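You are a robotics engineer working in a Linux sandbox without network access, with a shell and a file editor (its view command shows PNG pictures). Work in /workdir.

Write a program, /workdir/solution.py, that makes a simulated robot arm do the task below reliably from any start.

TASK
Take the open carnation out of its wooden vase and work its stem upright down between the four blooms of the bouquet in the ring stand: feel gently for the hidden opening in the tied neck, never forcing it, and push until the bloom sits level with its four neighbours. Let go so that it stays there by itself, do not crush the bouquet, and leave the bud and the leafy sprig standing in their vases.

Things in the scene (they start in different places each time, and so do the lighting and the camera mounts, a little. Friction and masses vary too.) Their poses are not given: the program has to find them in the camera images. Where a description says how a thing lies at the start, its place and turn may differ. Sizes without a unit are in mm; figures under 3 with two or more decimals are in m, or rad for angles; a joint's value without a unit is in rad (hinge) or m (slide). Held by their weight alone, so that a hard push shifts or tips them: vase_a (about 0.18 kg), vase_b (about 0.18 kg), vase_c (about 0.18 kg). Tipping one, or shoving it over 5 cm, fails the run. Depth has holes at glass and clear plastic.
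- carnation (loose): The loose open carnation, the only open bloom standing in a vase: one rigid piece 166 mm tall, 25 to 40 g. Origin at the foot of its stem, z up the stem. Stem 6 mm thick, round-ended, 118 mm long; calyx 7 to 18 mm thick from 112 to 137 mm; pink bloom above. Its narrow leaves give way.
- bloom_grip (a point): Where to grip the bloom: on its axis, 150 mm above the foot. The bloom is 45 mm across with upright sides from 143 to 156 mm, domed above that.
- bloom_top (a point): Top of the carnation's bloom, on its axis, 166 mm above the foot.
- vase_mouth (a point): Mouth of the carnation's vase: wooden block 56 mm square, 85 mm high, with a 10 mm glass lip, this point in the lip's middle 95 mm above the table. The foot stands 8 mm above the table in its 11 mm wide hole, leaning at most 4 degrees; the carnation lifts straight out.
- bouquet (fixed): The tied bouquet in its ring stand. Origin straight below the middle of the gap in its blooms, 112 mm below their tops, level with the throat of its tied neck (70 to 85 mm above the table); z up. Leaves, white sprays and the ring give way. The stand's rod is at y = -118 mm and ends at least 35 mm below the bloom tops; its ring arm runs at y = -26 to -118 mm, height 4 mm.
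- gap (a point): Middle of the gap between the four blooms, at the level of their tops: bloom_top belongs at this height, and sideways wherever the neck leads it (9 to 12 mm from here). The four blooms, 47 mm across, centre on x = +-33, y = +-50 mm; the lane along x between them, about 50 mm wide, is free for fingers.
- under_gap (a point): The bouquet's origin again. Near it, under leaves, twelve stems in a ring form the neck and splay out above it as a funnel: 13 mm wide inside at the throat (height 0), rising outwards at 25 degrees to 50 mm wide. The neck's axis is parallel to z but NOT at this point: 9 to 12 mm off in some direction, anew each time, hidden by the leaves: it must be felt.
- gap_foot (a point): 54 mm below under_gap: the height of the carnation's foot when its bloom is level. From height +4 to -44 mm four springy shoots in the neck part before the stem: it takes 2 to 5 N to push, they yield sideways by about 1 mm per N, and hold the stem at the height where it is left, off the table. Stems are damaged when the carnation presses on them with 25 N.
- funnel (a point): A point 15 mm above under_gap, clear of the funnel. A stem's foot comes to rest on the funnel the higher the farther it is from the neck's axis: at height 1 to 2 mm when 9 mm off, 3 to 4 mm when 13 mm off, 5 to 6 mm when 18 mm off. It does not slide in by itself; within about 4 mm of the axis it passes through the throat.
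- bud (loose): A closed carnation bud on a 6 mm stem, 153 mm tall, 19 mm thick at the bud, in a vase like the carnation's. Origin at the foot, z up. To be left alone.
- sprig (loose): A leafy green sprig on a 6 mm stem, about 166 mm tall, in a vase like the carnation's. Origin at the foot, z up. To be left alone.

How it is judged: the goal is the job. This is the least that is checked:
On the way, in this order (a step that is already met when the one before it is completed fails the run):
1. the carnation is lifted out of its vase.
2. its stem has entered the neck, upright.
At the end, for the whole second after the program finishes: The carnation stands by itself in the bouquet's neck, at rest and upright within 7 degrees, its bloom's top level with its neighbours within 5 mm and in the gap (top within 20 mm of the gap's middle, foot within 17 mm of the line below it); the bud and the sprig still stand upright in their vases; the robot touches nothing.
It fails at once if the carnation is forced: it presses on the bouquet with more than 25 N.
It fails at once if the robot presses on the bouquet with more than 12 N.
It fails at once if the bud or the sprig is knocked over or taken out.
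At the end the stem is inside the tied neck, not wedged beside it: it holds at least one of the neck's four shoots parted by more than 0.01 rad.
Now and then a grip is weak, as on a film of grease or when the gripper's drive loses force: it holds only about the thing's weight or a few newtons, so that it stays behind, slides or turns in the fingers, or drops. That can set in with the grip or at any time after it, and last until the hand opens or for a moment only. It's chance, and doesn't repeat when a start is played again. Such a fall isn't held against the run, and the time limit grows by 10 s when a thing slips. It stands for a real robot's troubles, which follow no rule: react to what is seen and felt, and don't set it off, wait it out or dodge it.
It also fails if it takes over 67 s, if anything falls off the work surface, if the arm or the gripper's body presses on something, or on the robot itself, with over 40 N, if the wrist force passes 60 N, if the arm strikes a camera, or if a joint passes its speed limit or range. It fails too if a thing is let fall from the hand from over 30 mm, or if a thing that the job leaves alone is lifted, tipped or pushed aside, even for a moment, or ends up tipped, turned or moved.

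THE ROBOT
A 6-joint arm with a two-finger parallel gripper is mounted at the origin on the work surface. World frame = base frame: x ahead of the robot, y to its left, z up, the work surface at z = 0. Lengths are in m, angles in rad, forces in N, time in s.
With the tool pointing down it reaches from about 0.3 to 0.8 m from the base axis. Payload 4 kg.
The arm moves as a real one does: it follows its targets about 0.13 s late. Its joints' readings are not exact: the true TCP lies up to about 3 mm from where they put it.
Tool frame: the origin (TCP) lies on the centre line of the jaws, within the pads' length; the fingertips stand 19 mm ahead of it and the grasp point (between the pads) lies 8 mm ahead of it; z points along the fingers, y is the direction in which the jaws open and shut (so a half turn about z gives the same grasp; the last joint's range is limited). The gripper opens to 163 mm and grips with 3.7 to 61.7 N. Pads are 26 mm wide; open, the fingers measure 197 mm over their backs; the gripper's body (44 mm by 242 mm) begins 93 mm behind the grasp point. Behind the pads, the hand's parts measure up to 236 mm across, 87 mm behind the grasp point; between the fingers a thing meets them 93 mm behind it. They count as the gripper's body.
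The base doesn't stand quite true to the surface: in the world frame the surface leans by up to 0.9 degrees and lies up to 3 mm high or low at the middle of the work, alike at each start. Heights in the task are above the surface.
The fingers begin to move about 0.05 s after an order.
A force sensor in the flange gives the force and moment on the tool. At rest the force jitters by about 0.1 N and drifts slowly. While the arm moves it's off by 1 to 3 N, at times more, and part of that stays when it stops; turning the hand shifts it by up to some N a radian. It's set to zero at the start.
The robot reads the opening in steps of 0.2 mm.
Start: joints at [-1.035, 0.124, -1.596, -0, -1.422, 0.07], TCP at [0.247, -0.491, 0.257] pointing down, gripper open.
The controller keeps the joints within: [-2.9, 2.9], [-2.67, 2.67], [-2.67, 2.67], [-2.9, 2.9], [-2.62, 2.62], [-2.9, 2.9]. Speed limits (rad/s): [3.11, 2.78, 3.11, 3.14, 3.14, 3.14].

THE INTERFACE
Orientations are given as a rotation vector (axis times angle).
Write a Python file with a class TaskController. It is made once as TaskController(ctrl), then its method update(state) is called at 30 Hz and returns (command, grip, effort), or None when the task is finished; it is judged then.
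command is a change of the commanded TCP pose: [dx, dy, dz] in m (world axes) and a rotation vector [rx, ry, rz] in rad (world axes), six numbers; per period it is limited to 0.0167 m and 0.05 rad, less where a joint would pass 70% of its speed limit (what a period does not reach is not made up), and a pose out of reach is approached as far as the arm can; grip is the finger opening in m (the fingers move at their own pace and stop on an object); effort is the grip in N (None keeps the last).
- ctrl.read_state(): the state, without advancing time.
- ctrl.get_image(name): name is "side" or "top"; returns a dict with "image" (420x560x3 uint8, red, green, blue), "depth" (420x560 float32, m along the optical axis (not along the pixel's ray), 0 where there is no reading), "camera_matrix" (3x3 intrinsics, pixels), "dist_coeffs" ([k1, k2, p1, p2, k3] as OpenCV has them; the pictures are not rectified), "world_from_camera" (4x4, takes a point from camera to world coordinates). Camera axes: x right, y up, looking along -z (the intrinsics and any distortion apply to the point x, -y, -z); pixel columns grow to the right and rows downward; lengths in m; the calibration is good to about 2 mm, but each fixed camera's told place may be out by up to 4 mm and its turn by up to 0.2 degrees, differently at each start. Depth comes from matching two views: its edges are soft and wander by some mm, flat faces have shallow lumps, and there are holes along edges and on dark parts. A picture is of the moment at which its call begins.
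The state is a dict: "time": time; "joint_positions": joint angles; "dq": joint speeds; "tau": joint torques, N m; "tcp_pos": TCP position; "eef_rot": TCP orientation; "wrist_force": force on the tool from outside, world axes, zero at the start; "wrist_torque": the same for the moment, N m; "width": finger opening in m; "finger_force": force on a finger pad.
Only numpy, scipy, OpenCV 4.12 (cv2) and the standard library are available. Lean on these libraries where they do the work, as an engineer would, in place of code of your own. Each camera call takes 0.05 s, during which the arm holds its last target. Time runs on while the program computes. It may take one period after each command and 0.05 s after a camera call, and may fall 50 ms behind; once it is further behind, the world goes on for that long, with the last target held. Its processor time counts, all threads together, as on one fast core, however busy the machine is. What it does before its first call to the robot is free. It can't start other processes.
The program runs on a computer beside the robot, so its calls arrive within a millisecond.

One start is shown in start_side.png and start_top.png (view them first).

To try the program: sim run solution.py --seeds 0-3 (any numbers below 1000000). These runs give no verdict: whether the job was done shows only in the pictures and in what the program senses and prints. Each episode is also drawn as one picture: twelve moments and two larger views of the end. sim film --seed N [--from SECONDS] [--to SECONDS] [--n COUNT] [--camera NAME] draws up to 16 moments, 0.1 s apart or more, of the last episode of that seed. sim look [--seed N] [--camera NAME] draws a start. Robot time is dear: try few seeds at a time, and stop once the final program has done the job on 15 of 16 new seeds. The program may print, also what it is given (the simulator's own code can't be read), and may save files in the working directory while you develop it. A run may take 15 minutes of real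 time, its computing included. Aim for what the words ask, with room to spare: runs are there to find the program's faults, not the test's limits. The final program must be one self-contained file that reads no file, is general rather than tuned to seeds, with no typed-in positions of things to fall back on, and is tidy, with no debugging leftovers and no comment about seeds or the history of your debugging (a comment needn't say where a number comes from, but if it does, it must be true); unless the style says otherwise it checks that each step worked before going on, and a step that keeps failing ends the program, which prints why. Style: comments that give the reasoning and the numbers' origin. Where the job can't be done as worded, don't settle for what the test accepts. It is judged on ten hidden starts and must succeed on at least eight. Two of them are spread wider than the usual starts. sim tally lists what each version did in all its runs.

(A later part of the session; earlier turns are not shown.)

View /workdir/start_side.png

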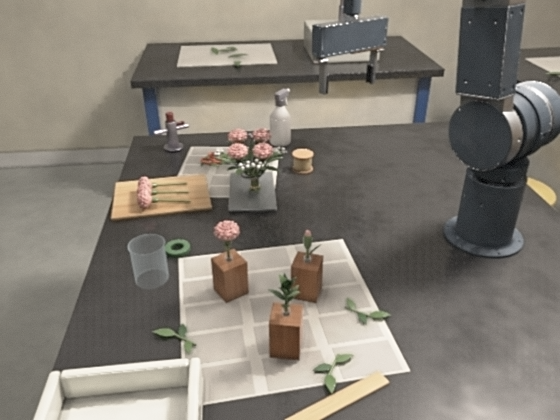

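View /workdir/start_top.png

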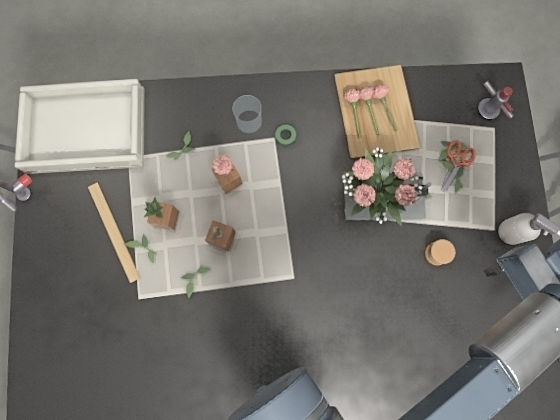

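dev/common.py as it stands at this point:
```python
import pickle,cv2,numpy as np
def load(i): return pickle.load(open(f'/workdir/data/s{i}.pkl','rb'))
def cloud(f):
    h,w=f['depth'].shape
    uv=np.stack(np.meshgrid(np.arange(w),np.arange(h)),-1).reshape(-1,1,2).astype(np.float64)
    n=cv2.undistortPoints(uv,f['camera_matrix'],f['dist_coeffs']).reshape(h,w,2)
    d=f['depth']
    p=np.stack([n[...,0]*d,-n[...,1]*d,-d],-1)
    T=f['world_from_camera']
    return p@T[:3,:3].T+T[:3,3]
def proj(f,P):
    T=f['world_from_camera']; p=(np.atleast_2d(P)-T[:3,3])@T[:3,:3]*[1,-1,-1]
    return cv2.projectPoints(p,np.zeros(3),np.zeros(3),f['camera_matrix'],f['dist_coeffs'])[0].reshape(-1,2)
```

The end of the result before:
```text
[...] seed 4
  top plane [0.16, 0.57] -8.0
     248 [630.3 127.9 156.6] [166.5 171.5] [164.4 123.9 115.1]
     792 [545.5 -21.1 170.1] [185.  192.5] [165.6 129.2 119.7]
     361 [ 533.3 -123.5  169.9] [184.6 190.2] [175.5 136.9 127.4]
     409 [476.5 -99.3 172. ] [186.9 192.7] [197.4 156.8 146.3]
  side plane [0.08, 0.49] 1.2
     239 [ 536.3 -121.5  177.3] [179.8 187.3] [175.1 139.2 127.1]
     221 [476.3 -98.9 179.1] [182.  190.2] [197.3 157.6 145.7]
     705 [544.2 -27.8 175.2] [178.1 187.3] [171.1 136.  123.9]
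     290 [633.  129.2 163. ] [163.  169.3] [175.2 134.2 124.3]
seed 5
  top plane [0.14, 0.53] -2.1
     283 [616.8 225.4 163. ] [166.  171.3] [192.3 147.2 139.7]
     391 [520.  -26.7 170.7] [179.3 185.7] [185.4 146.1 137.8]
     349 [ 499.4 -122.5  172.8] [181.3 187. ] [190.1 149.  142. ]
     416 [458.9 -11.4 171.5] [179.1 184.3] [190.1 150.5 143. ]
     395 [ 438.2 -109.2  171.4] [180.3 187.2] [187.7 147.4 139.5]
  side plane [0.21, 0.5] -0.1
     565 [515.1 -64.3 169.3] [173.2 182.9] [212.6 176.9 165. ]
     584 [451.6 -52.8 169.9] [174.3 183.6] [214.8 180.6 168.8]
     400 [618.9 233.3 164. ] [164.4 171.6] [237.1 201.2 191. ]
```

```bash
cd /workdir; cat > dev/exp1.py <<'E'
import numpy as np, cv2, pickle, time
from scipy import ndimage as ni
from scipy.spatial.transform import Rotation as Rot
import warnings; warnings.simplefilter('ignore')
def cloud(f):
    h,w=f['depth'].shape
    uv=np.stack(np.meshgrid(np.arange(w),np.arange(h)),-1).reshape(-1,1,2).astype(np.float64)
    n=cv2.undistortPoints(uv,f['camera_matrix'],f['dist_coeffs']).reshape(h,w,2)
    d=f['depth']; p=np.stack([n[...,0]*d,-n[...,1]*d,-d],-1); T=f['world_from_camera']
    return p@T[:3,:3].T+T[:3,3]
def down(yaw): return Rot.from_euler('z',yaw)*Rot.from_euler('x',np.pi)
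class TaskController:
    def __init__(s,c):
        s.c=c; s.g=None; s.log=[]; s.ims=[]; s.grip=.08; s.eff=30; s.tag=''
    def update(s,st):
        s.st=st
        if s.g is None:
            s.p=st['tcp_pos'].copy(); s.R=Rot.from_rotvec(st['eef_rot']); s.g=s.main()
        s.log.append(dict(st,cmd=s.p.copy(),tag=s.tag))
        try: p,R=next(s.g)
        except StopIteration:
            pickle.dump((s.log,s.ims),open('/workdir/data/exp1.pkl','wb')); return None
        c=np.r_[p-s.p,(R*s.R.inv()).as_rotvec()]; s.p=p.copy(); s.R=R
        return c,s.grip,s.eff
    def snap(s,tag):
        for n in('top','side'): s.ims.append((tag,n,s.c.get_image(n),s.st))
    def wait(s,t):
        for _ in range(int(t*30)): yield s.p,s.R
    def move(s,p,R=None,v=.3,w=1.2):
        p0,R0=s.p.copy(),s.R; R=R0 if R is None else R; p=np.array(p)
        rv=(R*R0.inv()).as_rotvec(); n=int(30*max(1.5*np.linalg.norm(p-p0)/v,1.5*np.linalg.norm(rv)/w,.3))
        for i in range(1,n+1):
            u=i/n; u=u*u*(3-2*u); yield p0+u*(p-p0),Rot.from_rotvec(u*rv)*R0
    def main(s):
        f=s.c.get_image('top'); s.snap('start'); P=cloud(f); im=f['image'].astype(float); r,g,b=im.transpose(2,0,1)
        pink=((r-g)/(r+g+b+1)>.05)&(P[...,2]>.14)&(P[...,2]<.23)
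        L,N=ni.label(ni.binary_opening(pink)); B=np.array([P[L==j].mean(0) for j in range(1,N+1) if (L==j).sum()>100])
        i=np.argmax(B[:,1]); car=B[i]; B=np.delete(B,i,0); c=B.mean(0); 
        ax=np.linalg.svd((B-c)[:,:2])[2][0]; ax*=np.sign(ax[1]); yaw=np.arctan2(-ax[1],-ax[0]); top=c[2]+.008
        print(car,c,yaw)
        yield from s.move([car[0],car[1],.27],down(-np.pi/2))
        yield from s.move([car[0],car[1],.205]); yield from s.wait(.5); s.snap('hover')
        yield from s.move([car[0],car[1],.168],v=.1); yield from s.wait(.5); s.snap('around')
        s.grip=0.02; s.tag='close'; yield from s.wait(1.2); s.snap('closed'); s.tag='lift'
        yield from s.move([car[0],car[1],.385],v=.2); yield from s.wait(.4); s.snap('up')
        yield from s.move([.42,.1,.385],down(0)); yield from s.wait(.4); s.snap('v1')
        yield from s.move([.42,.1,.385],down(-np.pi/2)); yield from s.wait(.4); s.snap('v2')
        yield from s.move([c[0],c[1],.385],down(yaw)); yield from s.wait(.4); s.snap('above')
        z0=top-.112+.158
        s.tag='desc'
        yield from s.move([c[0],c[1],z0+.02],v=.1); yield from s.wait(.5); s.snap('funnel')
        for k,(dx,dy) in enumerate([(0,0),(.008,0),(0,.008),(-.008,0),(0,-.008)]):
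            s.tag='move'
            yield from s.move([c[0]+dx,c[1]+dy,z0+.016],v=.05); yield from s.wait(.4)
            f0=np.mean([l['wrist_force'] for l in s.log[-5:]],0); s.tag='probe%d'%k
            while s.st['wrist_force'][2]-f0[2]<4 and s.p[2]>z0-.012:
                yield s.p-[0,0,.006/30],s.R
            yield from s.wait(.4); print(k,s.st['tcp_pos'],s.st['tcp_pos'][2]-z0,s.st['wrist_force']-f0)
            if k==0: s.snap('touch')
            s.tag='back'
            yield from s.move([s.p[0],s.p[1],z0+.016],v=.05)
E
sim run dev/exp1.py --seeds 0; ls pics
```

```text
seed 0: ran (44.58 s)
  peaks (forces smoothed over 0.04 s; joint_speed as a share of its limit): {'wrist_N': 6.76, 'joint_speed': 0.39}
  printed:
    [0.56385519 0.1675962  0.16704696] [ 0.53861368 -0.10945491  0.18019176] -2.0405264605346263
    0 [ 0.53859766 -0.10951165  0.22243234] -0.01175941837003705 [0.451194   0.29436749 0.61783986]
    1 [ 0.54636847 -0.10957113  0.23682665] 0.0026348954041498507 [-2.48126487  1.21820741  6.30014608]
    2 [ 0.53860521 -0.10150257  0.2224375 ] -0.011754260849202808 [ 1.52998635 -0.93211713  0.68050763]
    3 [ 0.53138055 -0.10973103  0.23722131] 0.0030295534818662595 [ 2.45198997 -0.68707358  5.35519879]
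    4 [ 0.53844363 -0.11742422  0.23615729] 0.001965527444436538 [0.44161387 1.03283505 2.97745326]
seed 0 drawn, picture: /workdir/pics/film_7_0.png
1 run
all_side.png
all_top.png
film_7_0.png
z.png
```

```bash
cd /workdir; python3 -c "import matplotlib; print(matplotlib.__version__)"; cat >> dev/common.py <<'E'
def plot(series,fn,W=1800,Hh=220):
    rows=[]
    for name,t,Y in series:
        Y=np.asarray(Y,float).reshape(len(t),-1); im=np.full((Hh,W,3),255,np.uint8); lo,hi=Y.min(),Y.max(); hi+=1e-9
        X=lambda x:(60+(np.asarray(x)-t[0])/(t[-1]-t[0])*(W-70)); F=lambda y:Hh-18-(y-lo)/(hi-lo)*(Hh-30)
        for x in np.arange(np.ceil(t[0]),t[-1]): cv2.line(im,(int(X(x)),0),(int(X(x)),Hh),(225,225,225)); cv2.putText(im,'%d'%x,(int(X(x)),Hh-3),0,.4,(0,0,0))
        for y in np.linspace(lo,hi,5): cv2.line(im,(60,int(F(y))),(W,int(F(y))),(225,225,225)); cv2.putText(im,'%.4g'%y,(0,int(F(y))+4),0,.4,(0,0,0))
        for k in range(Y.shape[1]): cv2.polylines(im,[np.c_[X(t),F(Y[:,k])].astype(np.int32)],False,[(0,0,220),(0,160,0),(220,0,0),(0,0,0)][k],1,cv2.LINE_AA)
        cv2.putText(im,name,(70,14),0,.5,(0,0,0)); rows.append(im)
    cv2.imwrite(fn,np.vstack(rows))
E
python3 - <<'E'
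import sys; sys.path.insert(0,'dev')
from common import *
log,ims=pickle.load(open('data/exp1.pkl','rb'))
g=lambda k:np.array([l[k] for l in log]); t=g('time')
plot([('z',t,np.c_[g('tcp_pos')[:,2],g('cmd')[:,2]]),('err',t,np.clip(g('tcp_pos')-g('cmd'),-.002,.002)),('F',t,g('wrist_force')),('T',t,g('wrist_torque')),('w',t,g('width')),('ff',t,g('finger_force'))],'pics/plot.png')
out=[]
for tag,n,f,st in ims:
    if n=='side' and tag!='start':
        u,v=proj(f,st['tcp_pos']-[0,0,.04])[0].astype(int); im=cv2.copyMakeBorder(f['image'],100,100,100,100,0)[v+100-90:v+100+90,u+100-60:u+100+60,::-1]
        im=cv2.resize(im,None,fx=3,fy=3,interpolation=cv2.INTER_CUBIC); cv2.putText(im,tag,(5,20),0,.7,(0,255,255),2); out.append(im)
while len(out)%5: out.append(out[0]*0)
cv2.imwrite('pics/z.png',np.vstack([np.hstack(out[i:i+5]) for i in range(0,len(out),5)]))
E
```

View /workdir/pics/film_7_0.png

View /workdir/pics/plot.png

View /workdir/pics/z.png

```text
Traceback (most recent call last):
  File "<string>", line 1, in <module>
    import matplotlib; print(matplotlib.__version__)
    ^^^^^^^^^^^^^^^^^
ModuleNotFoundError: No module named 'matplotlib'
```

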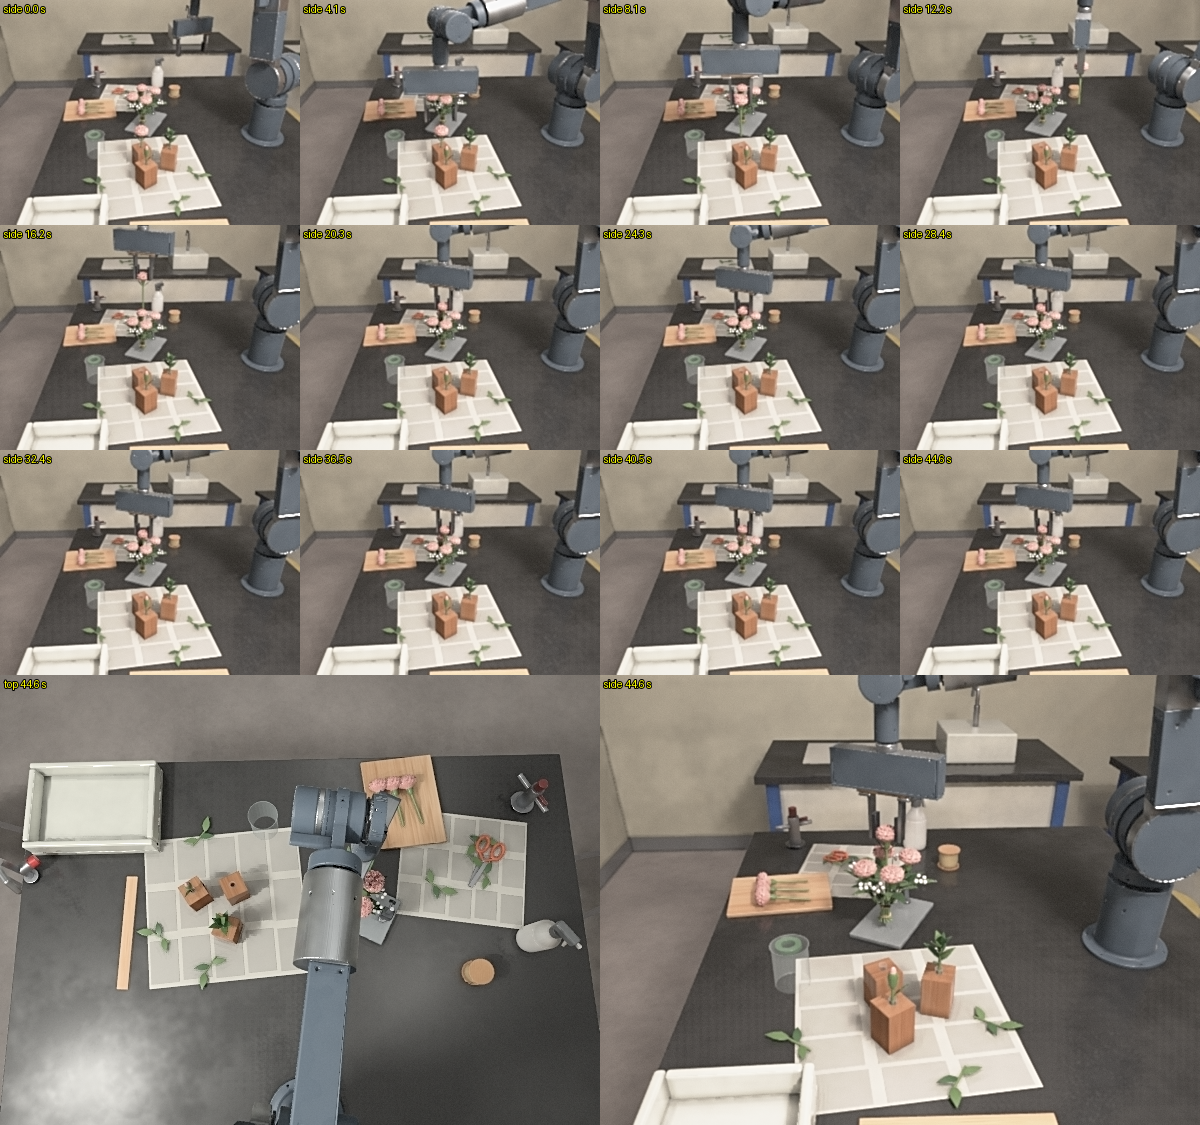

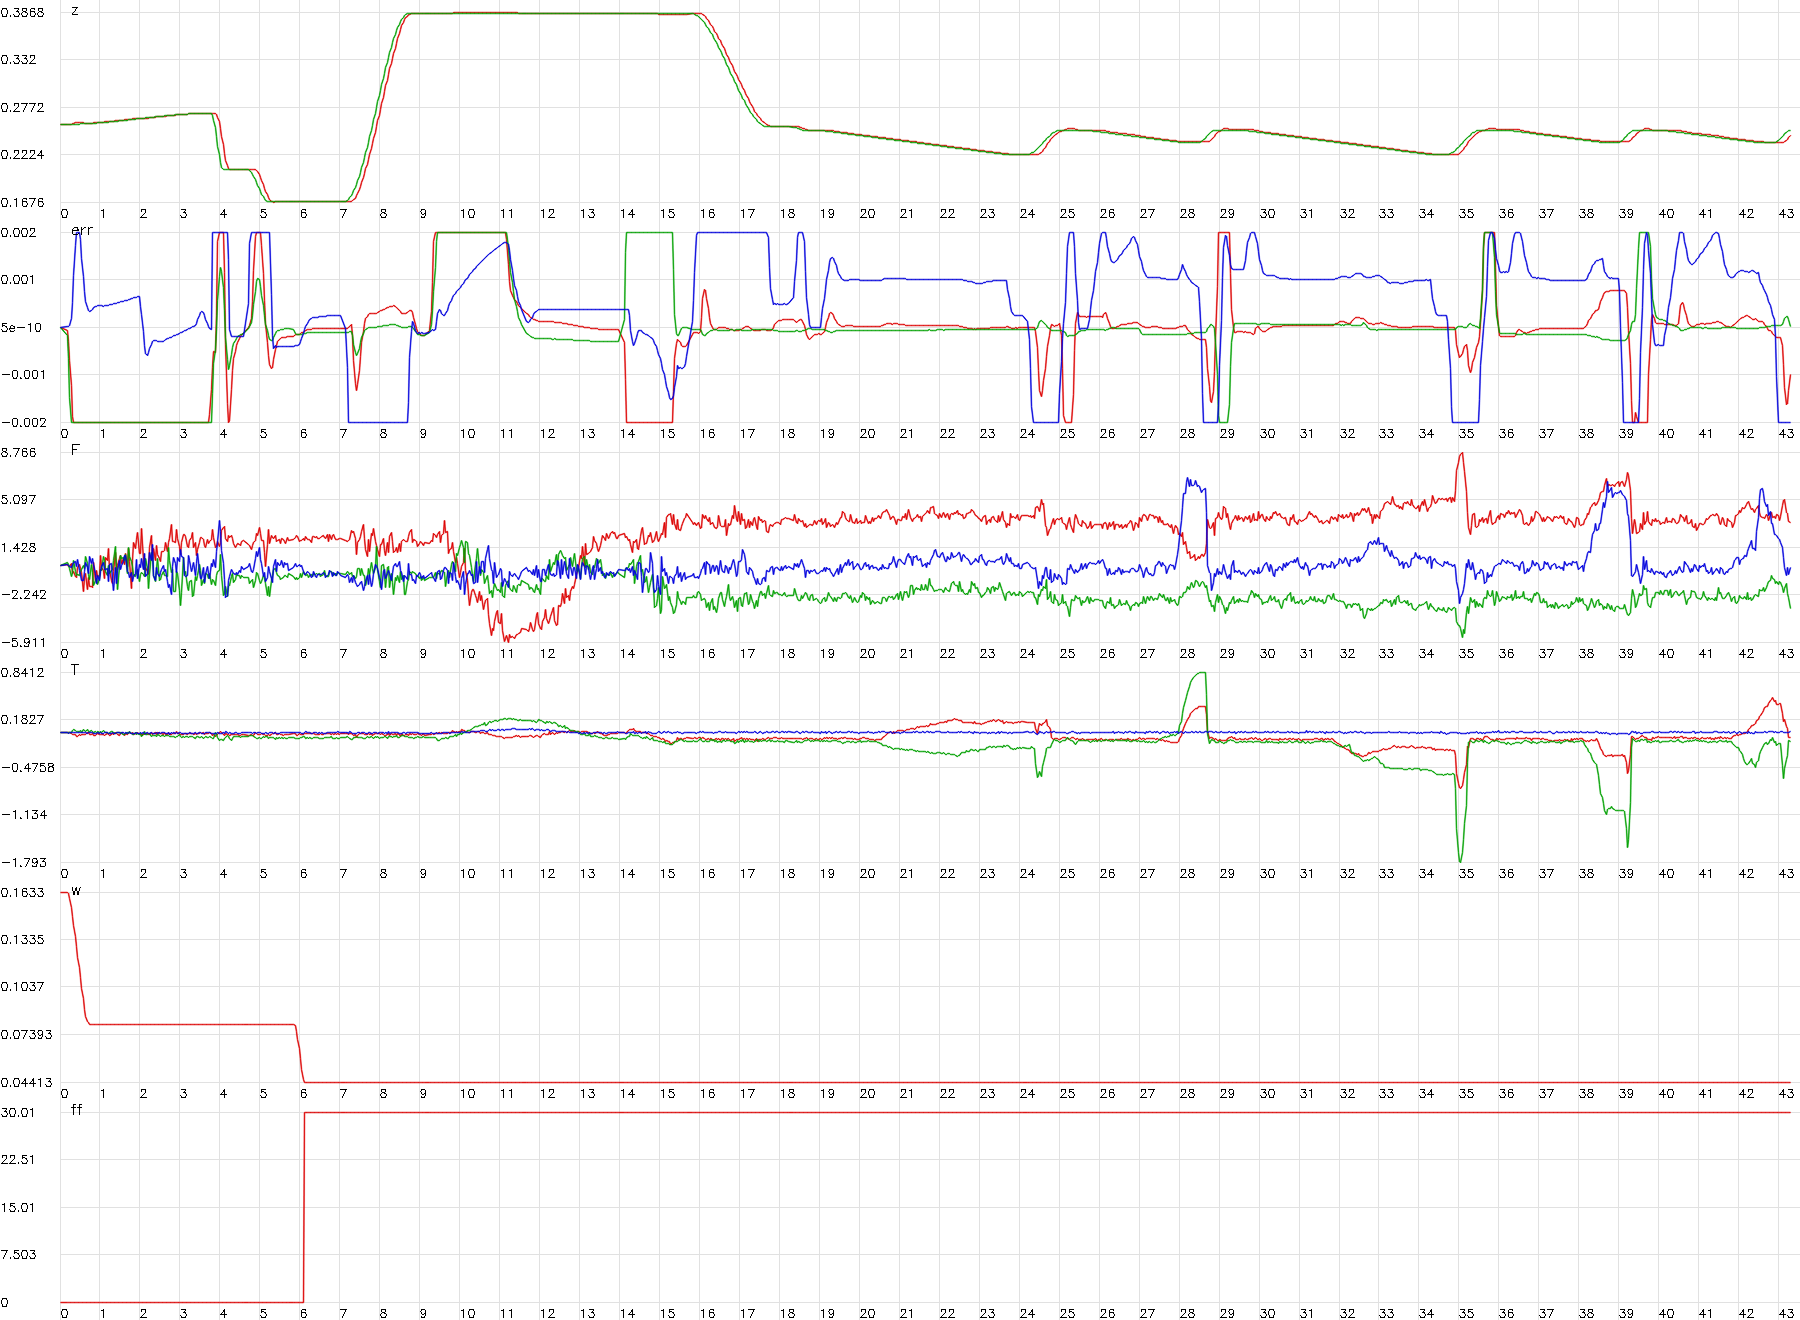

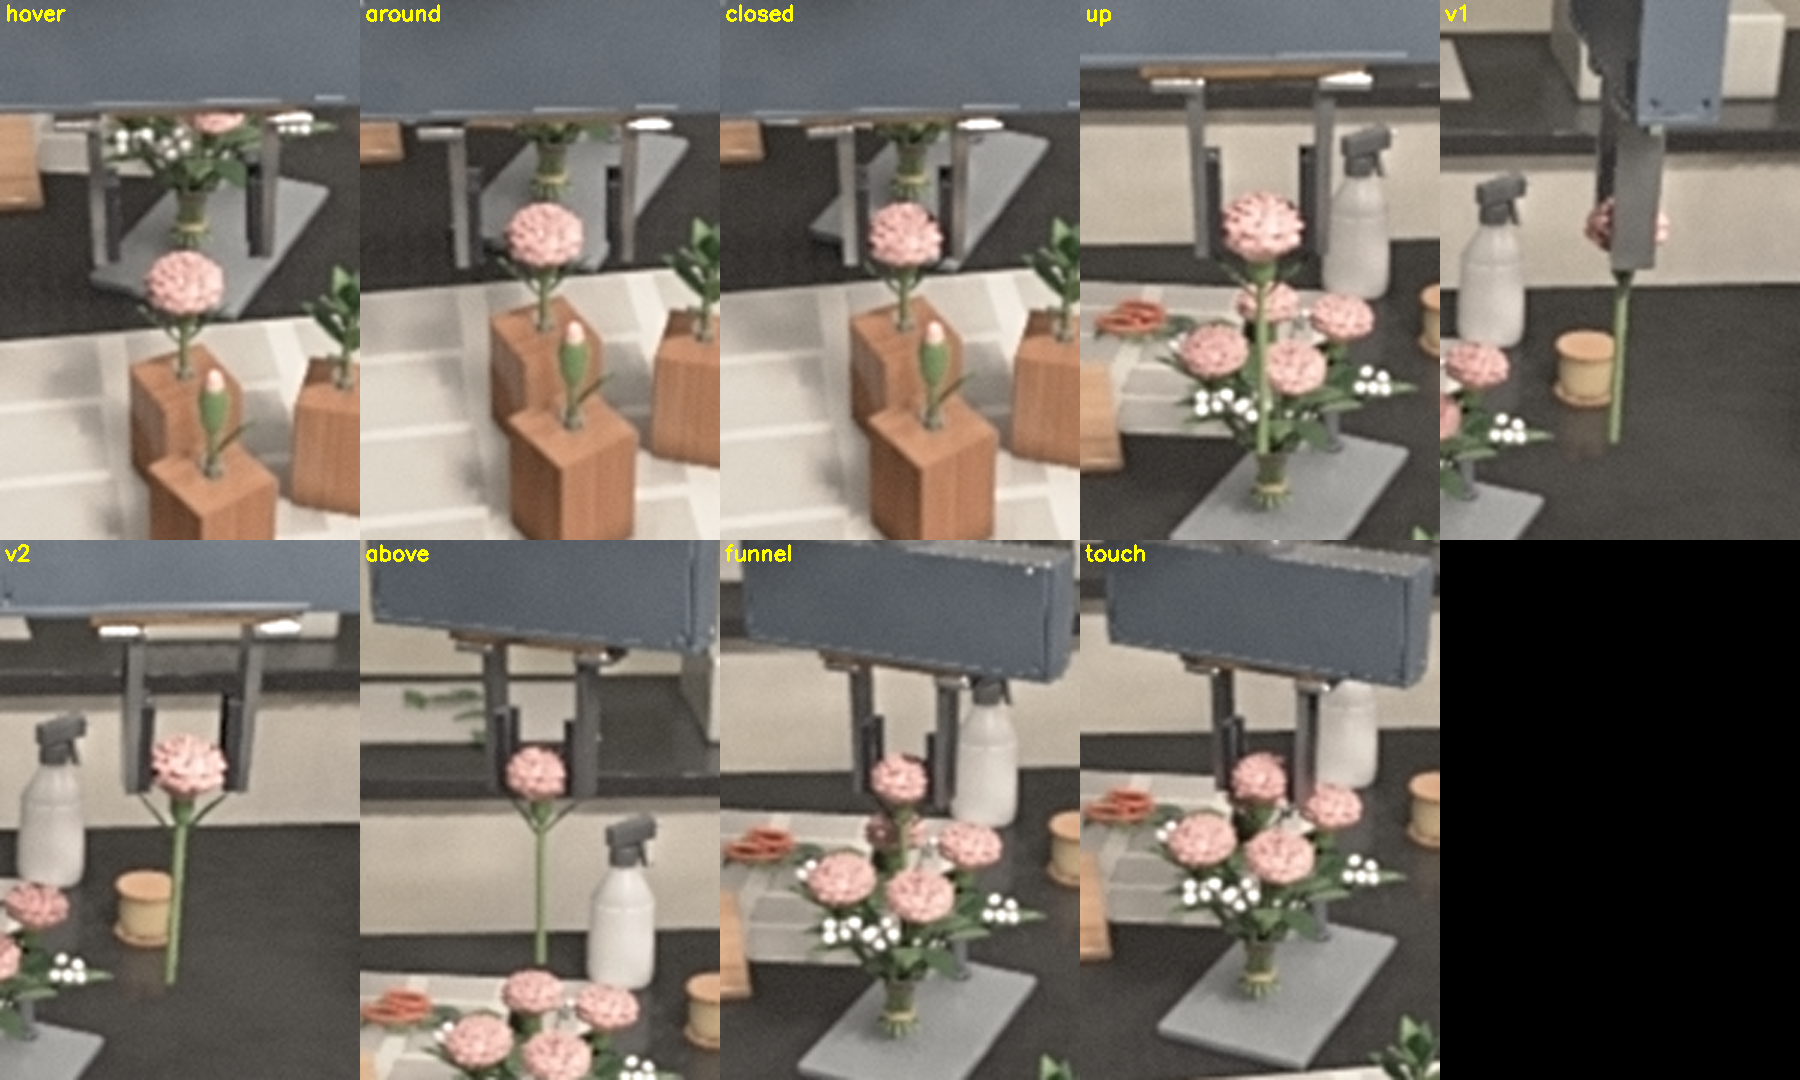

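```bash
cd /workdir; python3 - <<'E'
import sys; sys.path.insert(0,'dev')
from common import *
np.set_printoptions(precision=2,suppress=True,linewidth=160)
log,ims=pickle.load(open('data/exp1.pkl','rb'))
for k in range(5):
    idx=[i for i,l in enumerate(log) if l['tag']=='probe%d'%k]; i0=idx[0]
    f0=np.mean([l['wrist_force'] for l in log[i0-5:i0+10]],0); t0=np.mean([l['wrist_torque'] for l in log[i0-5:i0+10]],0)
    print('probe',k)
    sel=idx[::5] if k in(0,2) else idx[25::2]
    for i in sel+list(range(idx[-1]+2,idx[-1]+16,2)):
        l=log[i]; T=l['wrist_torque']-t0
        print('  %.2f'%l['time'],l['tcp_pos']*1e3,'%.1f'%(l['cmd'][2]*1e3),l['wrist_force']-f0,np.array([-T[1],T[0]])/.38, '%.3f'%T[2])
E
```

```text
probe 0
  19.05 [ 538.46 -109.5   250.18] 250.0 [ 0.32 -0.23  0.03] [-0.02 -0.02] 0.010
  19.22 [ 538.82 -109.55  250.19] 249.0 [0.   0.49 0.16] [0.03 0.01] 0.010
  19.38 [ 538.79 -109.55  249.36] 248.0 [-0.36  0.11 -0.21] [-0.03  0.  ] 0.001
  19.55 [ 538.63 -109.52  248.01] 247.0 [ 0.39  0.11 -0.09] [0.05 0.02] 0.002
  19.72 [ 538.64 -109.53  246.98] 246.0 [0.08 0.16 0.89] [ 0.02 -0.01] 0.008
  19.88 [ 538.63 -109.53  245.99] 245.0 [-0.05  0.13  0.3 ] [ 0.05 -0.01] -0.002
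  20.05 [ 538.63 -109.52  244.98] 244.0 [-0.02  0.11  0.15] [0.05 0.  ] 0.004
  20.22 [ 538.62 -109.52  243.97] 243.0 [-0.06  0.01  0.5 ] [-0.01 -0.01] 0.009
  20.38 [ 538.62 -109.52  242.97] 242.0 [ 0.33 -0.34  0.26] [ 0.02 -0.07] -0.004
  20.55 [ 538.64 -109.53  241.98] 241.0 [ 0.61 -0.35  0.18] [ 0.1  -0.02] 0.013
  20.72 [ 538.68 -109.53  241.02] 240.0 [0.72 0.18 0.22] [0.24 0.21] -0.003
  20.88 [ 538.69 -109.53  240.01] 239.0 [0.37 0.05 0.84] [0.27 0.18] 0.001
  21.05 [ 538.67 -109.52  239.01] 238.0 [0.22 0.24 0.78] [0.29 0.28] 0.005
  21.22 [ 538.65 -109.52  238.  ] 237.0 [1.01 0.16 1.36] [0.33 0.33] 0.006
  21.38 [ 538.65 -109.52  236.99] 236.0 [0.3  0.71 1.04] [0.34 0.34] 0.005
  21.55 [ 538.65 -109.52  235.99] 235.0 [0.08 1.15 0.66] [0.38 0.43] -0.004
  21.72 [ 538.65 -109.52  234.99] 234.0 [0.95 0.64 0.72] [0.38 0.45] 0.008
  21.88 [ 538.64 -109.52  233.99] 233.0 [0.71 0.6  1.61] [0.45 0.5 ] 0.004
  22.05 [ 538.65 -109.52  232.99] 232.0 [0.38 0.78 1.38] [0.44 0.6 ] -0.003
  22.22 [ 538.65 -109.52  232.  ] 231.0 [0.73 0.7  1.15] [0.45 0.66] 0.017
  22.38 [ 538.64 -109.52  230.99] 230.0 [0.79 1.11 1.11] [0.5  0.73] 0.003
  22.55 [ 538.63 -109.51  229.99] 229.0 [0.55 0.63 0.74] [0.41 0.65] 0.014
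  22.72 [ 538.59 -109.51  228.96] 228.0 [0.72 0.35 1.  ] [0.37 0.57] 0.007
  22.88 [ 538.57 -109.51  227.92] 227.0 [0.72 1.21 0.77] [0.34 0.61] 0.011
  23.05 [ 538.58 -109.51  226.91] 226.0 [0.11 0.13 1.33] [0.3 0.5] 0.001
  23.22 [ 538.59 -109.51  225.94] 225.0 [0.12 0.88 0.79] [0.24 0.64] -0.009
  23.38 [ 538.6  -109.51  224.97] 224.0 [0.29 0.64 0.7 ] [0.2  0.65] 0.003
  23.55 [ 538.61 -109.51  223.97] 223.0 [0.59 0.81 1.15] [0.2  0.61] 0.008
  23.72 [ 538.62 -109.51  222.98] 222.2 [-0.06  0.49  1.15] [0.18 0.58] -0.007
  23.88 [ 538.59 -109.51  222.44] 222.2 [0.44 0.51 0.39] [0.27 0.59] 0.003
  24.05 [ 538.6  -109.51  222.44] 222.2 [0.55 0.45 0.25] [0.26 0.6 ] -0.002
  24.25 [ 538.6  -109.51  222.43] 222.7 [0.53 0.49 0.55] [0.26 0.6 ] -0.006
  24.32 [ 538.6  -109.51  222.43] 224.1 [0.4  0.54 0.27] [0.22 0.59] -0.004
  24.38 [ 538.6  -109.51  222.43] 226.3 [0.32 0.17 0.23] [0.26 0.6 ] -0.002
  24.45 [ 538.18 -109.46  222.48] 229.0 [ 1.28 -0.38 -0.7 ] [1.34 0.19] -0.022
  24.52 [ 537.27 -109.33  223.49] 232.0 [ 0.85  0.25 -0.76] [1.11 0.55] 0.008
  24.58 [ 537.28 -109.34  226.33] 235.4 [ 1.41  0.71 -0.34] [0.93 0.56] 0.004
  24.65 [ 537.74 -109.4   230.54] 238.7 [-0.23  0.83  0.3 ] [0.49 0.64] -0.005
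probe 1
  26.58 [ 546.66 -109.48  246.56] 245.0 [-0.31 -0.29 -0.43] [-0.03 -0.02] 0.003
  26.65 [ 546.67 -109.49  246.23] 244.6 [ 0.04 -0.3  -0.57] [-0.03 -0.01] 0.016
  26.72 [ 546.68 -109.49  245.91] 244.2 [ 0.05 -0.24 -0.61] [-0.04  0.02] -0.003
  26.78 [ 546.69 -109.49  245.6 ] 243.8 [ 0.31 -0.79 -0.42] [ 0.01 -0.01] 0.009
  26.85 [ 546.7  -109.49  245.29] 243.4 [-0.46 -0.32 -0.35] [ 0.   -0.01] -0.007
  26.92 [ 546.71 -109.49  244.82] 243.0 [ 0.16 -0.21 -0.61] [-0.   -0.02] 0.008
  26.98 [ 546.69 -109.49  244.21] 242.6 [-0.22 -0.47 -0.44] [-0.02  0.02] 0.006
  27.05 [ 546.65 -109.59  243.57] 242.2 [ 0.23 -0.17 -0.41] [0.04 0.  ] -0.004
  27.12 [ 546.62 -109.61  242.97] 241.8 [ 0.8   0.26 -1.04] [-0.    0.03] -0.003
  27.18 [ 546.61 -109.61  242.46] 241.4 [ 0.52  0.05 -0.27] [0.03 0.02] 0.008
  27.25 [ 546.61 -109.61  242.03] 241.0 [ 0.77 -0.03 -0.8 ] [0.03 0.05] 0.011
  27.32 [ 546.62 -109.61  241.63] 240.6 [ 0.71  0.29 -0.84] [0.05 0.03] -0.005
  27.38 [ 546.62 -109.61  241.24] 240.2 [ 0.51  0.1  -0.63] [0.07 0.03] 0.013
  27.45 [ 546.62 -109.61  240.84] 239.8 [ 0.53  0.02 -0.04] [0.01 0.02] 0.008
  27.52 [ 546.6  -109.61  240.43] 239.4 [0.6  0.55 0.17] [-0.06 -0.01] -0.008
  27.58 [ 546.59 -109.61  240.02] 239.0 [0.3  0.24 0.13] [-0.11 -0.02] 0.007
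  27.65 [ 546.58 -109.61  239.6 ] 238.6 [-0.02  0.02 -0.16] [-0.17 -0.06] 0.001
  27.72 [ 546.59 -109.61  239.2 ] 238.2 [ 0.11  0.19 -0.51] [-0.15 -0.09] 0.007
  27.78 [ 546.59 -109.61  238.79] 237.8 [-0.21  0.18 -0.04] [-0.22 -0.11] 0.004
  27.85 [ 546.59 -109.61  238.38] 237.4 [-0.69 -0.06 -0.08] [-0.24 -0.1 ] 0.004
  27.92 [ 546.59 -109.61  237.99] 237.0 [-0.07 -0.2  -0.07] [-0.21 -0.11] 0.003
  27.98 [ 546.61 -109.61  237.63] 236.6 [-0.77 -0.29  1.25] [-0.32 -0.06] -0.007
  28.05 [ 546.62 -109.61  237.4 ] 236.2 [-0.93  0.17  3.4 ] [-0.73  0.16] 0.008
  28.12 [ 546.64 -109.62  237.25] 236.0 [-1.54  0.57  5.48] [-1.2   0.41] -0.011
  28.18 [ 546.6  -109.61  237.1 ] 236.0 [-1.77  0.73  6.32] [-1.64  0.65] -0.003
  28.25 [ 546.52 -109.59  237.  ] 236.0 [-2.11  0.84  6.  ] [-2.    0.83] -0.000
  28.32 [ 546.46 -109.59  236.93] 236.0 [-2.53  1.39  6.09] [-2.2   0.99] 0.012
  28.38 [ 546.42 -109.58  236.88] 236.0 [-2.31  1.1   6.17] [-2.34  1.11] -0.001
  28.45 [ 546.38 -109.58  236.84] 236.0 [-2.63  1.43  6.  ] [-2.45  1.13] 0.002
  28.55 [ 546.35 -109.57  236.81] 237.0 [-2.29  1.39  5.55] [-2.51  1.19] 0.002
  28.62 [ 546.35 -109.57  236.81] 239.7 [-2.48  1.4   5.74] [-2.52  1.2 ] -0.005
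  28.68 [ 546.17 -109.55  236.8 ] 243.1 [-1.43  1.12  3.97] [-1.69  0.9 ] 0.007
  28.75 [ 545.35 -109.45  237.29] 246.5 [-0.19 -0.08 -0.61] [0.08 0.02] 0.014
  28.82 [ 545.02 -109.4   239.62] 249.1 [-0.23 -0.47 -2.03] [-0.07  0.07] 0.013
  28.88 [ 545.68 -109.49  243.49] 250.2 [-0.82 -0.9  -0.74] [-0. -0.] -0.005
  28.95 [ 546.62 -109.61  247.24] 250.2 [ 0.57  0.43 -0.37] [ 0.05 -0.02] 0.002
probe 2
  29.65 [ 538.51 -101.38  251.4 ] 250.0 [ 0.19 -0.25 -0.32] [-0.01  0.01] 0.006
  29.82 [ 538.48 -101.38  250.99] 249.0 [-0.24  0.62  0.16] [-0.01  0.04] 0.003
  29.98 [ 538.62 -101.4   249.58] 248.0 [0.55 0.26 0.37] [ 0.01 -0.  ] -0.000
  30.15 [ 538.52 -101.39  248.09] 247.0 [-0.21 -0.34  0.7 ] [0.02 0.02] 0.012
  30.32 [ 538.61 -101.39  247.08] 246.0 [ 0.02 -0.16  0.47] [ 0.01 -0.02] 0.002
  30.48 [ 538.63 -101.4   246.03] 245.0 [ 0.33 -0.12  0.4 ] [ 0.08 -0.04] 0.010
  30.65 [ 538.64 -101.4   245.  ] 244.0 [ 0.09 -0.03  0.37] [0.03 0.  ] -0.002
  30.82 [ 538.65 -101.4   244.  ] 243.0 [-0.1  -0.25  0.82] [0.04 0.  ] 0.004
  30.98 [ 538.65 -101.4   243.  ] 242.0 [-0.16 -0.39  0.79] [0.02 0.01] -0.013
  31.15 [ 538.65 -101.4   241.99] 241.0 [ 0.03 -0.34  0.79] [ 0.08 -0.02] -0.007
  31.32 [ 538.65 -101.4   240.99] 240.0 [ 0.36 -0.1   0.21] [ 0.02 -0.01] 0.001
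  31.48 [ 538.65 -101.4   239.99] 239.0 [-0.16 -0.06  0.66] [-0.01 -0.01] 0.002
  31.65 [ 538.65 -101.4   238.99] 238.0 [-0.25 -0.37  0.57] [0.   0.01] -0.012
  31.82 [ 538.65 -101.4   237.99] 237.0 [ 0.19 -0.1   0.82] [-0.    0.01] -0.009
  31.98 [ 538.71 -101.41  237.03] 236.0 [ 0.3  -0.25  0.65] [ 0.15 -0.18] 0.010
  32.15 [ 538.72 -101.41  236.06] 235.0 [ 0.19 -0.6   1.13] [ 0.15 -0.33] -0.003
  32.32 [ 538.73 -101.42  235.04] 234.0 [ 0.41 -0.7   0.9 ] [ 0.39 -0.52] -0.002
  32.48 [ 538.81 -101.43  234.13] 233.0 [ 0.26 -0.38  1.24] [ 0.54 -0.54] -0.006
  32.65 [ 538.77 -101.37  233.05] 232.0 [ 0.73 -1.54  1.46] [ 0.69 -0.62] -0.014
  32.82 [ 538.68 -101.52  232.04] 231.0 [ 0.34 -0.82  2.22] [ 0.63 -0.5 ] -0.013
  32.98 [ 538.69 -101.52  231.08] 230.0 [ 0.06 -0.61  2.73] [ 0.65 -0.44] -0.009
  33.15 [ 538.67 -101.51  229.98] 229.0 [ 1.18 -0.21  1.61] [ 0.93 -0.39] -0.010
  33.32 [ 538.63 -101.51  228.92] 228.0 [ 1.3  -0.62  1.66] [ 0.98 -0.32] -0.006
  33.48 [ 538.61 -101.5   227.92] 227.0 [1.04 0.18 0.91] [ 0.98 -0.28] -0.007
  33.65 [ 538.61 -101.5   226.92] 226.0 [ 1.25 -0.22  0.69] [ 1.01 -0.29] -0.006
  33.82 [ 538.61 -101.5   225.95] 225.0 [ 1.46 -0.44  1.05] [ 1.01 -0.25] 0.002
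  33.98 [ 538.62 -101.51  224.98] 224.0 [ 0.98 -0.67  1.06] [ 0.98 -0.31] -0.004
  34.15 [ 538.63 -101.51  223.98] 223.0 [ 1.45 -0.44  1.15] [ 1.03 -0.31] 0.000
  34.32 [ 538.63 -101.51  222.98] 222.2 [ 1.19 -0.65  0.31] [ 1.07 -0.32] 0.005
  34.48 [ 538.6  -101.5   222.44] 222.2 [ 1.58 -0.74  0.69] [ 1.2  -0.39] -0.002
  34.65 [ 538.61 -101.5   222.44] 222.2 [ 1.45 -0.97  0.83] [ 1.19 -0.42] -0.003
  34.75 [ 538.61 -101.5   222.44] 222.7 [ 1.54 -0.75  0.61] [ 1.2  -0.41] -0.011
  34.82 [ 538.61 -101.5   222.44] 224.1 [ 1.21 -0.94  0.63] [ 1.2  -0.41] -0.009
  34.88 [ 538.61 -101.5   222.44] 226.3 [ 1.3  -0.69  0.63] [ 1.2  -0.43] -0.003
  34.95 [ 538.24 -101.47  222.5 ] 229.0 [ 3.68 -1.82 -0.71] [ 3.17 -1.25] -0.005
  35.02 [ 537.97 -101.45  223.63] 232.0 [ 4.78 -2.14 -2.39] [ 4.37 -1.78] -0.005
  35.08 [ 538.05 -101.45  226.64] 235.4 [ 5.14 -3.07 -1.6 ] [ 4.06 -1.7 ] -0.022
  35.15 [ 538.2  -101.47  230.84] 238.7 [ 3.61 -2.73 -0.82] [ 2.99 -1.23] -0.015
probe 3
  37.12 [ 530.58 -109.61  246.01] 245.0 [-0.28 -0.15 -0.39] [-0.04  0.01] -0.001
  37.18 [ 530.58 -109.61  245.6 ] 244.6 [-0.41 -0.37 -0.09] [-0.01 -0.02] -0.005
  37.25 [ 530.58 -109.62  245.19] 244.2 [-0.33 -0.75 -0.14] [-0.03 -0.06] 0.005
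  37.32 [ 530.58 -109.62  244.78] 243.8 [-0.52 -0.84 -0.16] [-0.07 -0.05] -0.008
  37.38 [ 530.59 -109.61  244.37] 243.4 [-0.2  -0.91 -0.  ] [-0.04 -0.06] -0.015
  37.45 [ 530.59 -109.61  243.97] 243.0 [-0.25 -0.54 -0.37] [-0.03 -0.05] 0.007
  37.52 [ 530.59 -109.61  243.57] 242.6 [-0.32 -0.76 -0.21] [-0.04 -0.04] -0.011
  37.58 [ 530.59 -109.61  243.18] 242.2 [-0.38 -0.61 -0.32] [-0.03 -0.06] -0.010
  37.65 [ 530.59 -109.61  242.77] 241.8 [-0.66 -0.74  0.15] [-0.04 -0.04] -0.012
  37.72 [ 530.59 -109.61  242.37] 241.4 [-0.69 -0.66 -0.14] [-0.09 -0.03] -0.002
  37.78 [ 530.59 -109.61  241.97] 241.0 [-0.61 -0.75 -0.02] [-0.07 -0.09] -0.002
  37.85 [ 530.59 -109.62  241.57] 240.6 [-0.76 -0.57  0.17] [-0.06 -0.05] 0.006
  37.92 [ 530.59 -109.62  241.17] 240.2 [-0.87 -0.32  0.09] [-0.05 -0.03] 0.003
  37.98 [ 530.59 -109.61  240.77] 239.8 [-0.36 -0.44 -0.44] [-0.07 -0.04] -0.009
  38.05 [ 530.59 -109.61  240.37] 239.4 [-0.9  -0.35 -0.32] [-0.08  0.02] 0.001
  38.12 [ 530.59 -109.62  239.97] 239.0 [-0.85 -0.53 -0.57] [-0.06 -0.05] -0.009
  38.18 [ 530.64 -109.62  239.6 ] 238.6 [-0.33 -0.66  0.44] [ 0.17 -0.1 ] -0.009
  38.25 [ 530.74 -109.64  239.3 ] 238.2 [-0.07 -0.92  0.91] [ 0.31 -0.09] -0.009
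  38.32 [ 530.84 -109.65  239.03] 237.8 [ 0.54 -0.15  1.74] [ 0.47 -0.05] -0.004
  38.38 [ 530.92 -109.66  238.73] 237.4 [ 0.83 -0.82  2.53] [ 0.7  -0.08] -0.003
  38.45 [ 530.97 -109.66  238.39] 237.0 [ 0.68 -0.34  2.56] [ 0.78 -0.01] 0.002
  38.52 [ 531.07 -109.68  238.01] 236.6 [ 1.22 -0.63  3.1 ] [ 1.49 -0.24] -0.013
  38.58 [ 531.24 -109.71  237.64] 236.2 [ 1.69 -0.7   4.21] [ 1.97 -0.48] -0.020
  38.65 [ 531.33 -109.73  237.37] 236.2 [ 2.18 -0.71  4.36] [ 2.44 -0.62] -0.018
  38.72 [ 531.35 -109.73  237.25] 236.2 [ 2.1  -0.53  6.38] [ 2.42 -0.63] -0.018
  38.78 [ 531.37 -109.73  237.22] 236.2 [ 2.19 -0.98  5.73] [ 2.39 -0.62] -0.030
  38.85 [ 531.38 -109.73  237.22] 236.2 [ 2.25 -1.    5.11] [ 2.4  -0.64] -0.024
  38.92 [ 531.38 -109.73  237.22] 236.2 [ 2.24 -0.79  5.54] [ 2.46 -0.61] -0.023
  38.98 [ 531.38 -109.73  237.22] 236.2 [ 2.44 -0.75  5.53] [ 2.46 -0.61] -0.020
  39.05 [ 531.38 -109.73  237.22] 237.2 [ 2.37 -0.86  5.69] [ 2.44 -0.6 ] -0.021
  39.12 [ 531.38 -109.73  237.22] 239.8 [ 2.22 -0.89  5.3 ] [ 2.47 -0.64] -0.024
  39.18 [ 531.31 -109.72  237.22] 243.2 [ 2.64 -1.12  4.91] [ 3.1  -0.88] -0.023
  39.25 [ 530.53 -109.62  237.85] 246.6 [ 2.94 -1.42  3.65] [ 3.51 -1.17] -0.033
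  39.32 [ 529.06 -109.41  240.  ] 249.2 [-0.38 -0.16 -0.94] [0.17 0.06] 0.002
  39.38 [ 528.59 -109.35  243.15] 250.2 [-0.45 -0.04 -0.76] [-0.08 -0.01] -0.012
  39.45 [ 529.55 -109.48  246.41] 250.2 [-1.51 -0.64 -0.08] [-0.07 -0.01] -0.015
probe 4
  40.98 [ 538.67 -117.47  246.46] 245.0 [-0.35 -0.41  0.12] [-0.05 -0.04] -0.003
  41.05 [ 538.68 -117.47  246.13] 244.6 [-0.14 -0.48  0.43] [-0.03 -0.04] 0.010
  41.12 [ 538.68 -117.48  245.8 ] 244.2 [-0.24  0.07  0.58] [-0.02 -0.02] -0.004
  41.18 [ 538.68 -117.48  245.48] 243.8 [ 0.23 -0.42  0.19] [ 0.01 -0.03] 0.001
  41.25 [ 538.69 -117.48  245.17] 243.4 [ 0.23 -0.39 -0.02] [ 0.02 -0.04] -0.001
  41.32 [ 538.7  -117.48  244.86] 243.0 [ 0.49 -0.43  0.46] [ 0.04 -0.06] -0.002
  41.38 [ 538.71 -117.48  244.56] 242.6 [ 0.48 -0.58  0.17] [ 0.01 -0.05] 0.008
  41.45 [ 538.72 -117.48  244.21] 242.2 [ 0.63 -0.6   0.41] [ 0.03 -0.01] 0.002
  41.52 [ 538.71 -117.48  243.66] 241.8 [-0.04 -0.08  0.01] [-0.02 -0.02] -0.003
  41.58 [ 538.69 -117.47  242.99] 241.4 [ 0.34 -0.43  0.32] [-0.   -0.04] -0.001
  41.65 [ 538.65 -117.47  242.31] 241.0 [-0.19 -0.43 -0.11] [-0.   -0.01] -0.009
  41.72 [ 538.62 -117.47  241.72] 240.6 [ 0.26 -0.08  0.09] [ 0.03 -0.01] -0.002
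  41.78 [ 538.61 -117.46  241.23] 240.2 [ 0.01 -0.36  0.41] [ 0.01 -0.02] -0.014
  41.85 [ 538.64 -117.47  240.83] 239.8 [-0.46 -0.41  0.47] [0.09 0.04] -0.001
  41.92 [ 538.69 -117.47  240.49] 239.4 [ 0.44 -0.73  1.09] [0.19 0.06] -0.004
  41.98 [ 538.74 -117.48  240.15] 239.0 [ 0.59 -0.58  1.21] [0.23 0.09] -0.009
  42.05 [ 538.79 -117.49  239.78] 238.6 [ 0.73 -0.36  1.01] [0.38 0.12] -0.003
  42.12 [ 538.82 -117.5   239.38] 238.2 [ 0.99 -0.42  1.18] [0.61 0.15] -0.011
  42.18 [ 538.85 -117.49  238.96] 237.8 [ 1.33 -0.51  1.3 ] [0.83 0.18] -0.011
  42.25 [ 538.83 -117.49  238.55] 237.4 [ 1.56 -0.47  1.89] [0.81 0.29] 0.004
  42.32 [ 538.79 -117.48  238.18] 237.0 [ 0.96 -0.55  2.53] [0.62 0.44] -0.011
  42.38 [ 538.78 -117.48  237.76] 236.6 [ 0.68 -0.2   1.89] [0.86 0.49] -0.017
  42.45 [ 538.77 -117.48  237.32] 236.2 [ 1.04 -0.21  3.28] [0.78 0.62] -0.009
  42.52 [ 538.73 -117.47  237.02] 236.0 [0.74 0.28 5.8 ] [0.49 0.79] -0.012
  42.58 [ 538.72 -117.47  236.87] 236.0 [0.31 0.22 6.57] [0.22 0.92] -0.004
  42.65 [ 538.67 -117.46  236.75] 236.0 [0.26 0.09 5.56] [0.07 1.09] 0.004
  42.72 [ 538.58 -117.45  236.61] 236.0 [0.47 0.65 5.34] [0.13 1.13] -0.000
  42.78 [ 538.53 -117.44  236.44] 236.0 [0.52 0.97 4.75] [-0.07  1.36] 0.005
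  42.85 [ 538.48 -117.42  236.26] 236.0 [0.32 1.11 3.86] [-0.14  1.48] 0.015
  42.95 [ 538.39 -117.42  236.  ] 237.0 [0.52 0.87 2.9 ] [0.13 1.2 ] -0.005
  43.02 [ 538.4  -117.42  236.  ] 239.7 [0.09 0.87 2.64] [0.09 1.25] -0.004
  43.08 [ 538.23 -117.4   236.01] 243.1 [1.24 0.4  2.03] [0.9  0.88] 0.003
  43.15 [ 537.34 -117.27  236.95] 246.5 [1.69 0.34 0.42] [0.97 0.65] -0.002
  43.22 [ 537.   -117.23  239.84] 249.1 [ 0.62 -0.03  0.5 ] [0.53 0.32] -0.007
  43.28 [ 537.62 -117.44  243.99] 250.2 [-0.1  -1.18  0.46] [ 0.01 -0.  ] 0.005
Traceback (most recent call last):
  File "<stdin>", line 11, in <module>
IndexError: list index out of range
```

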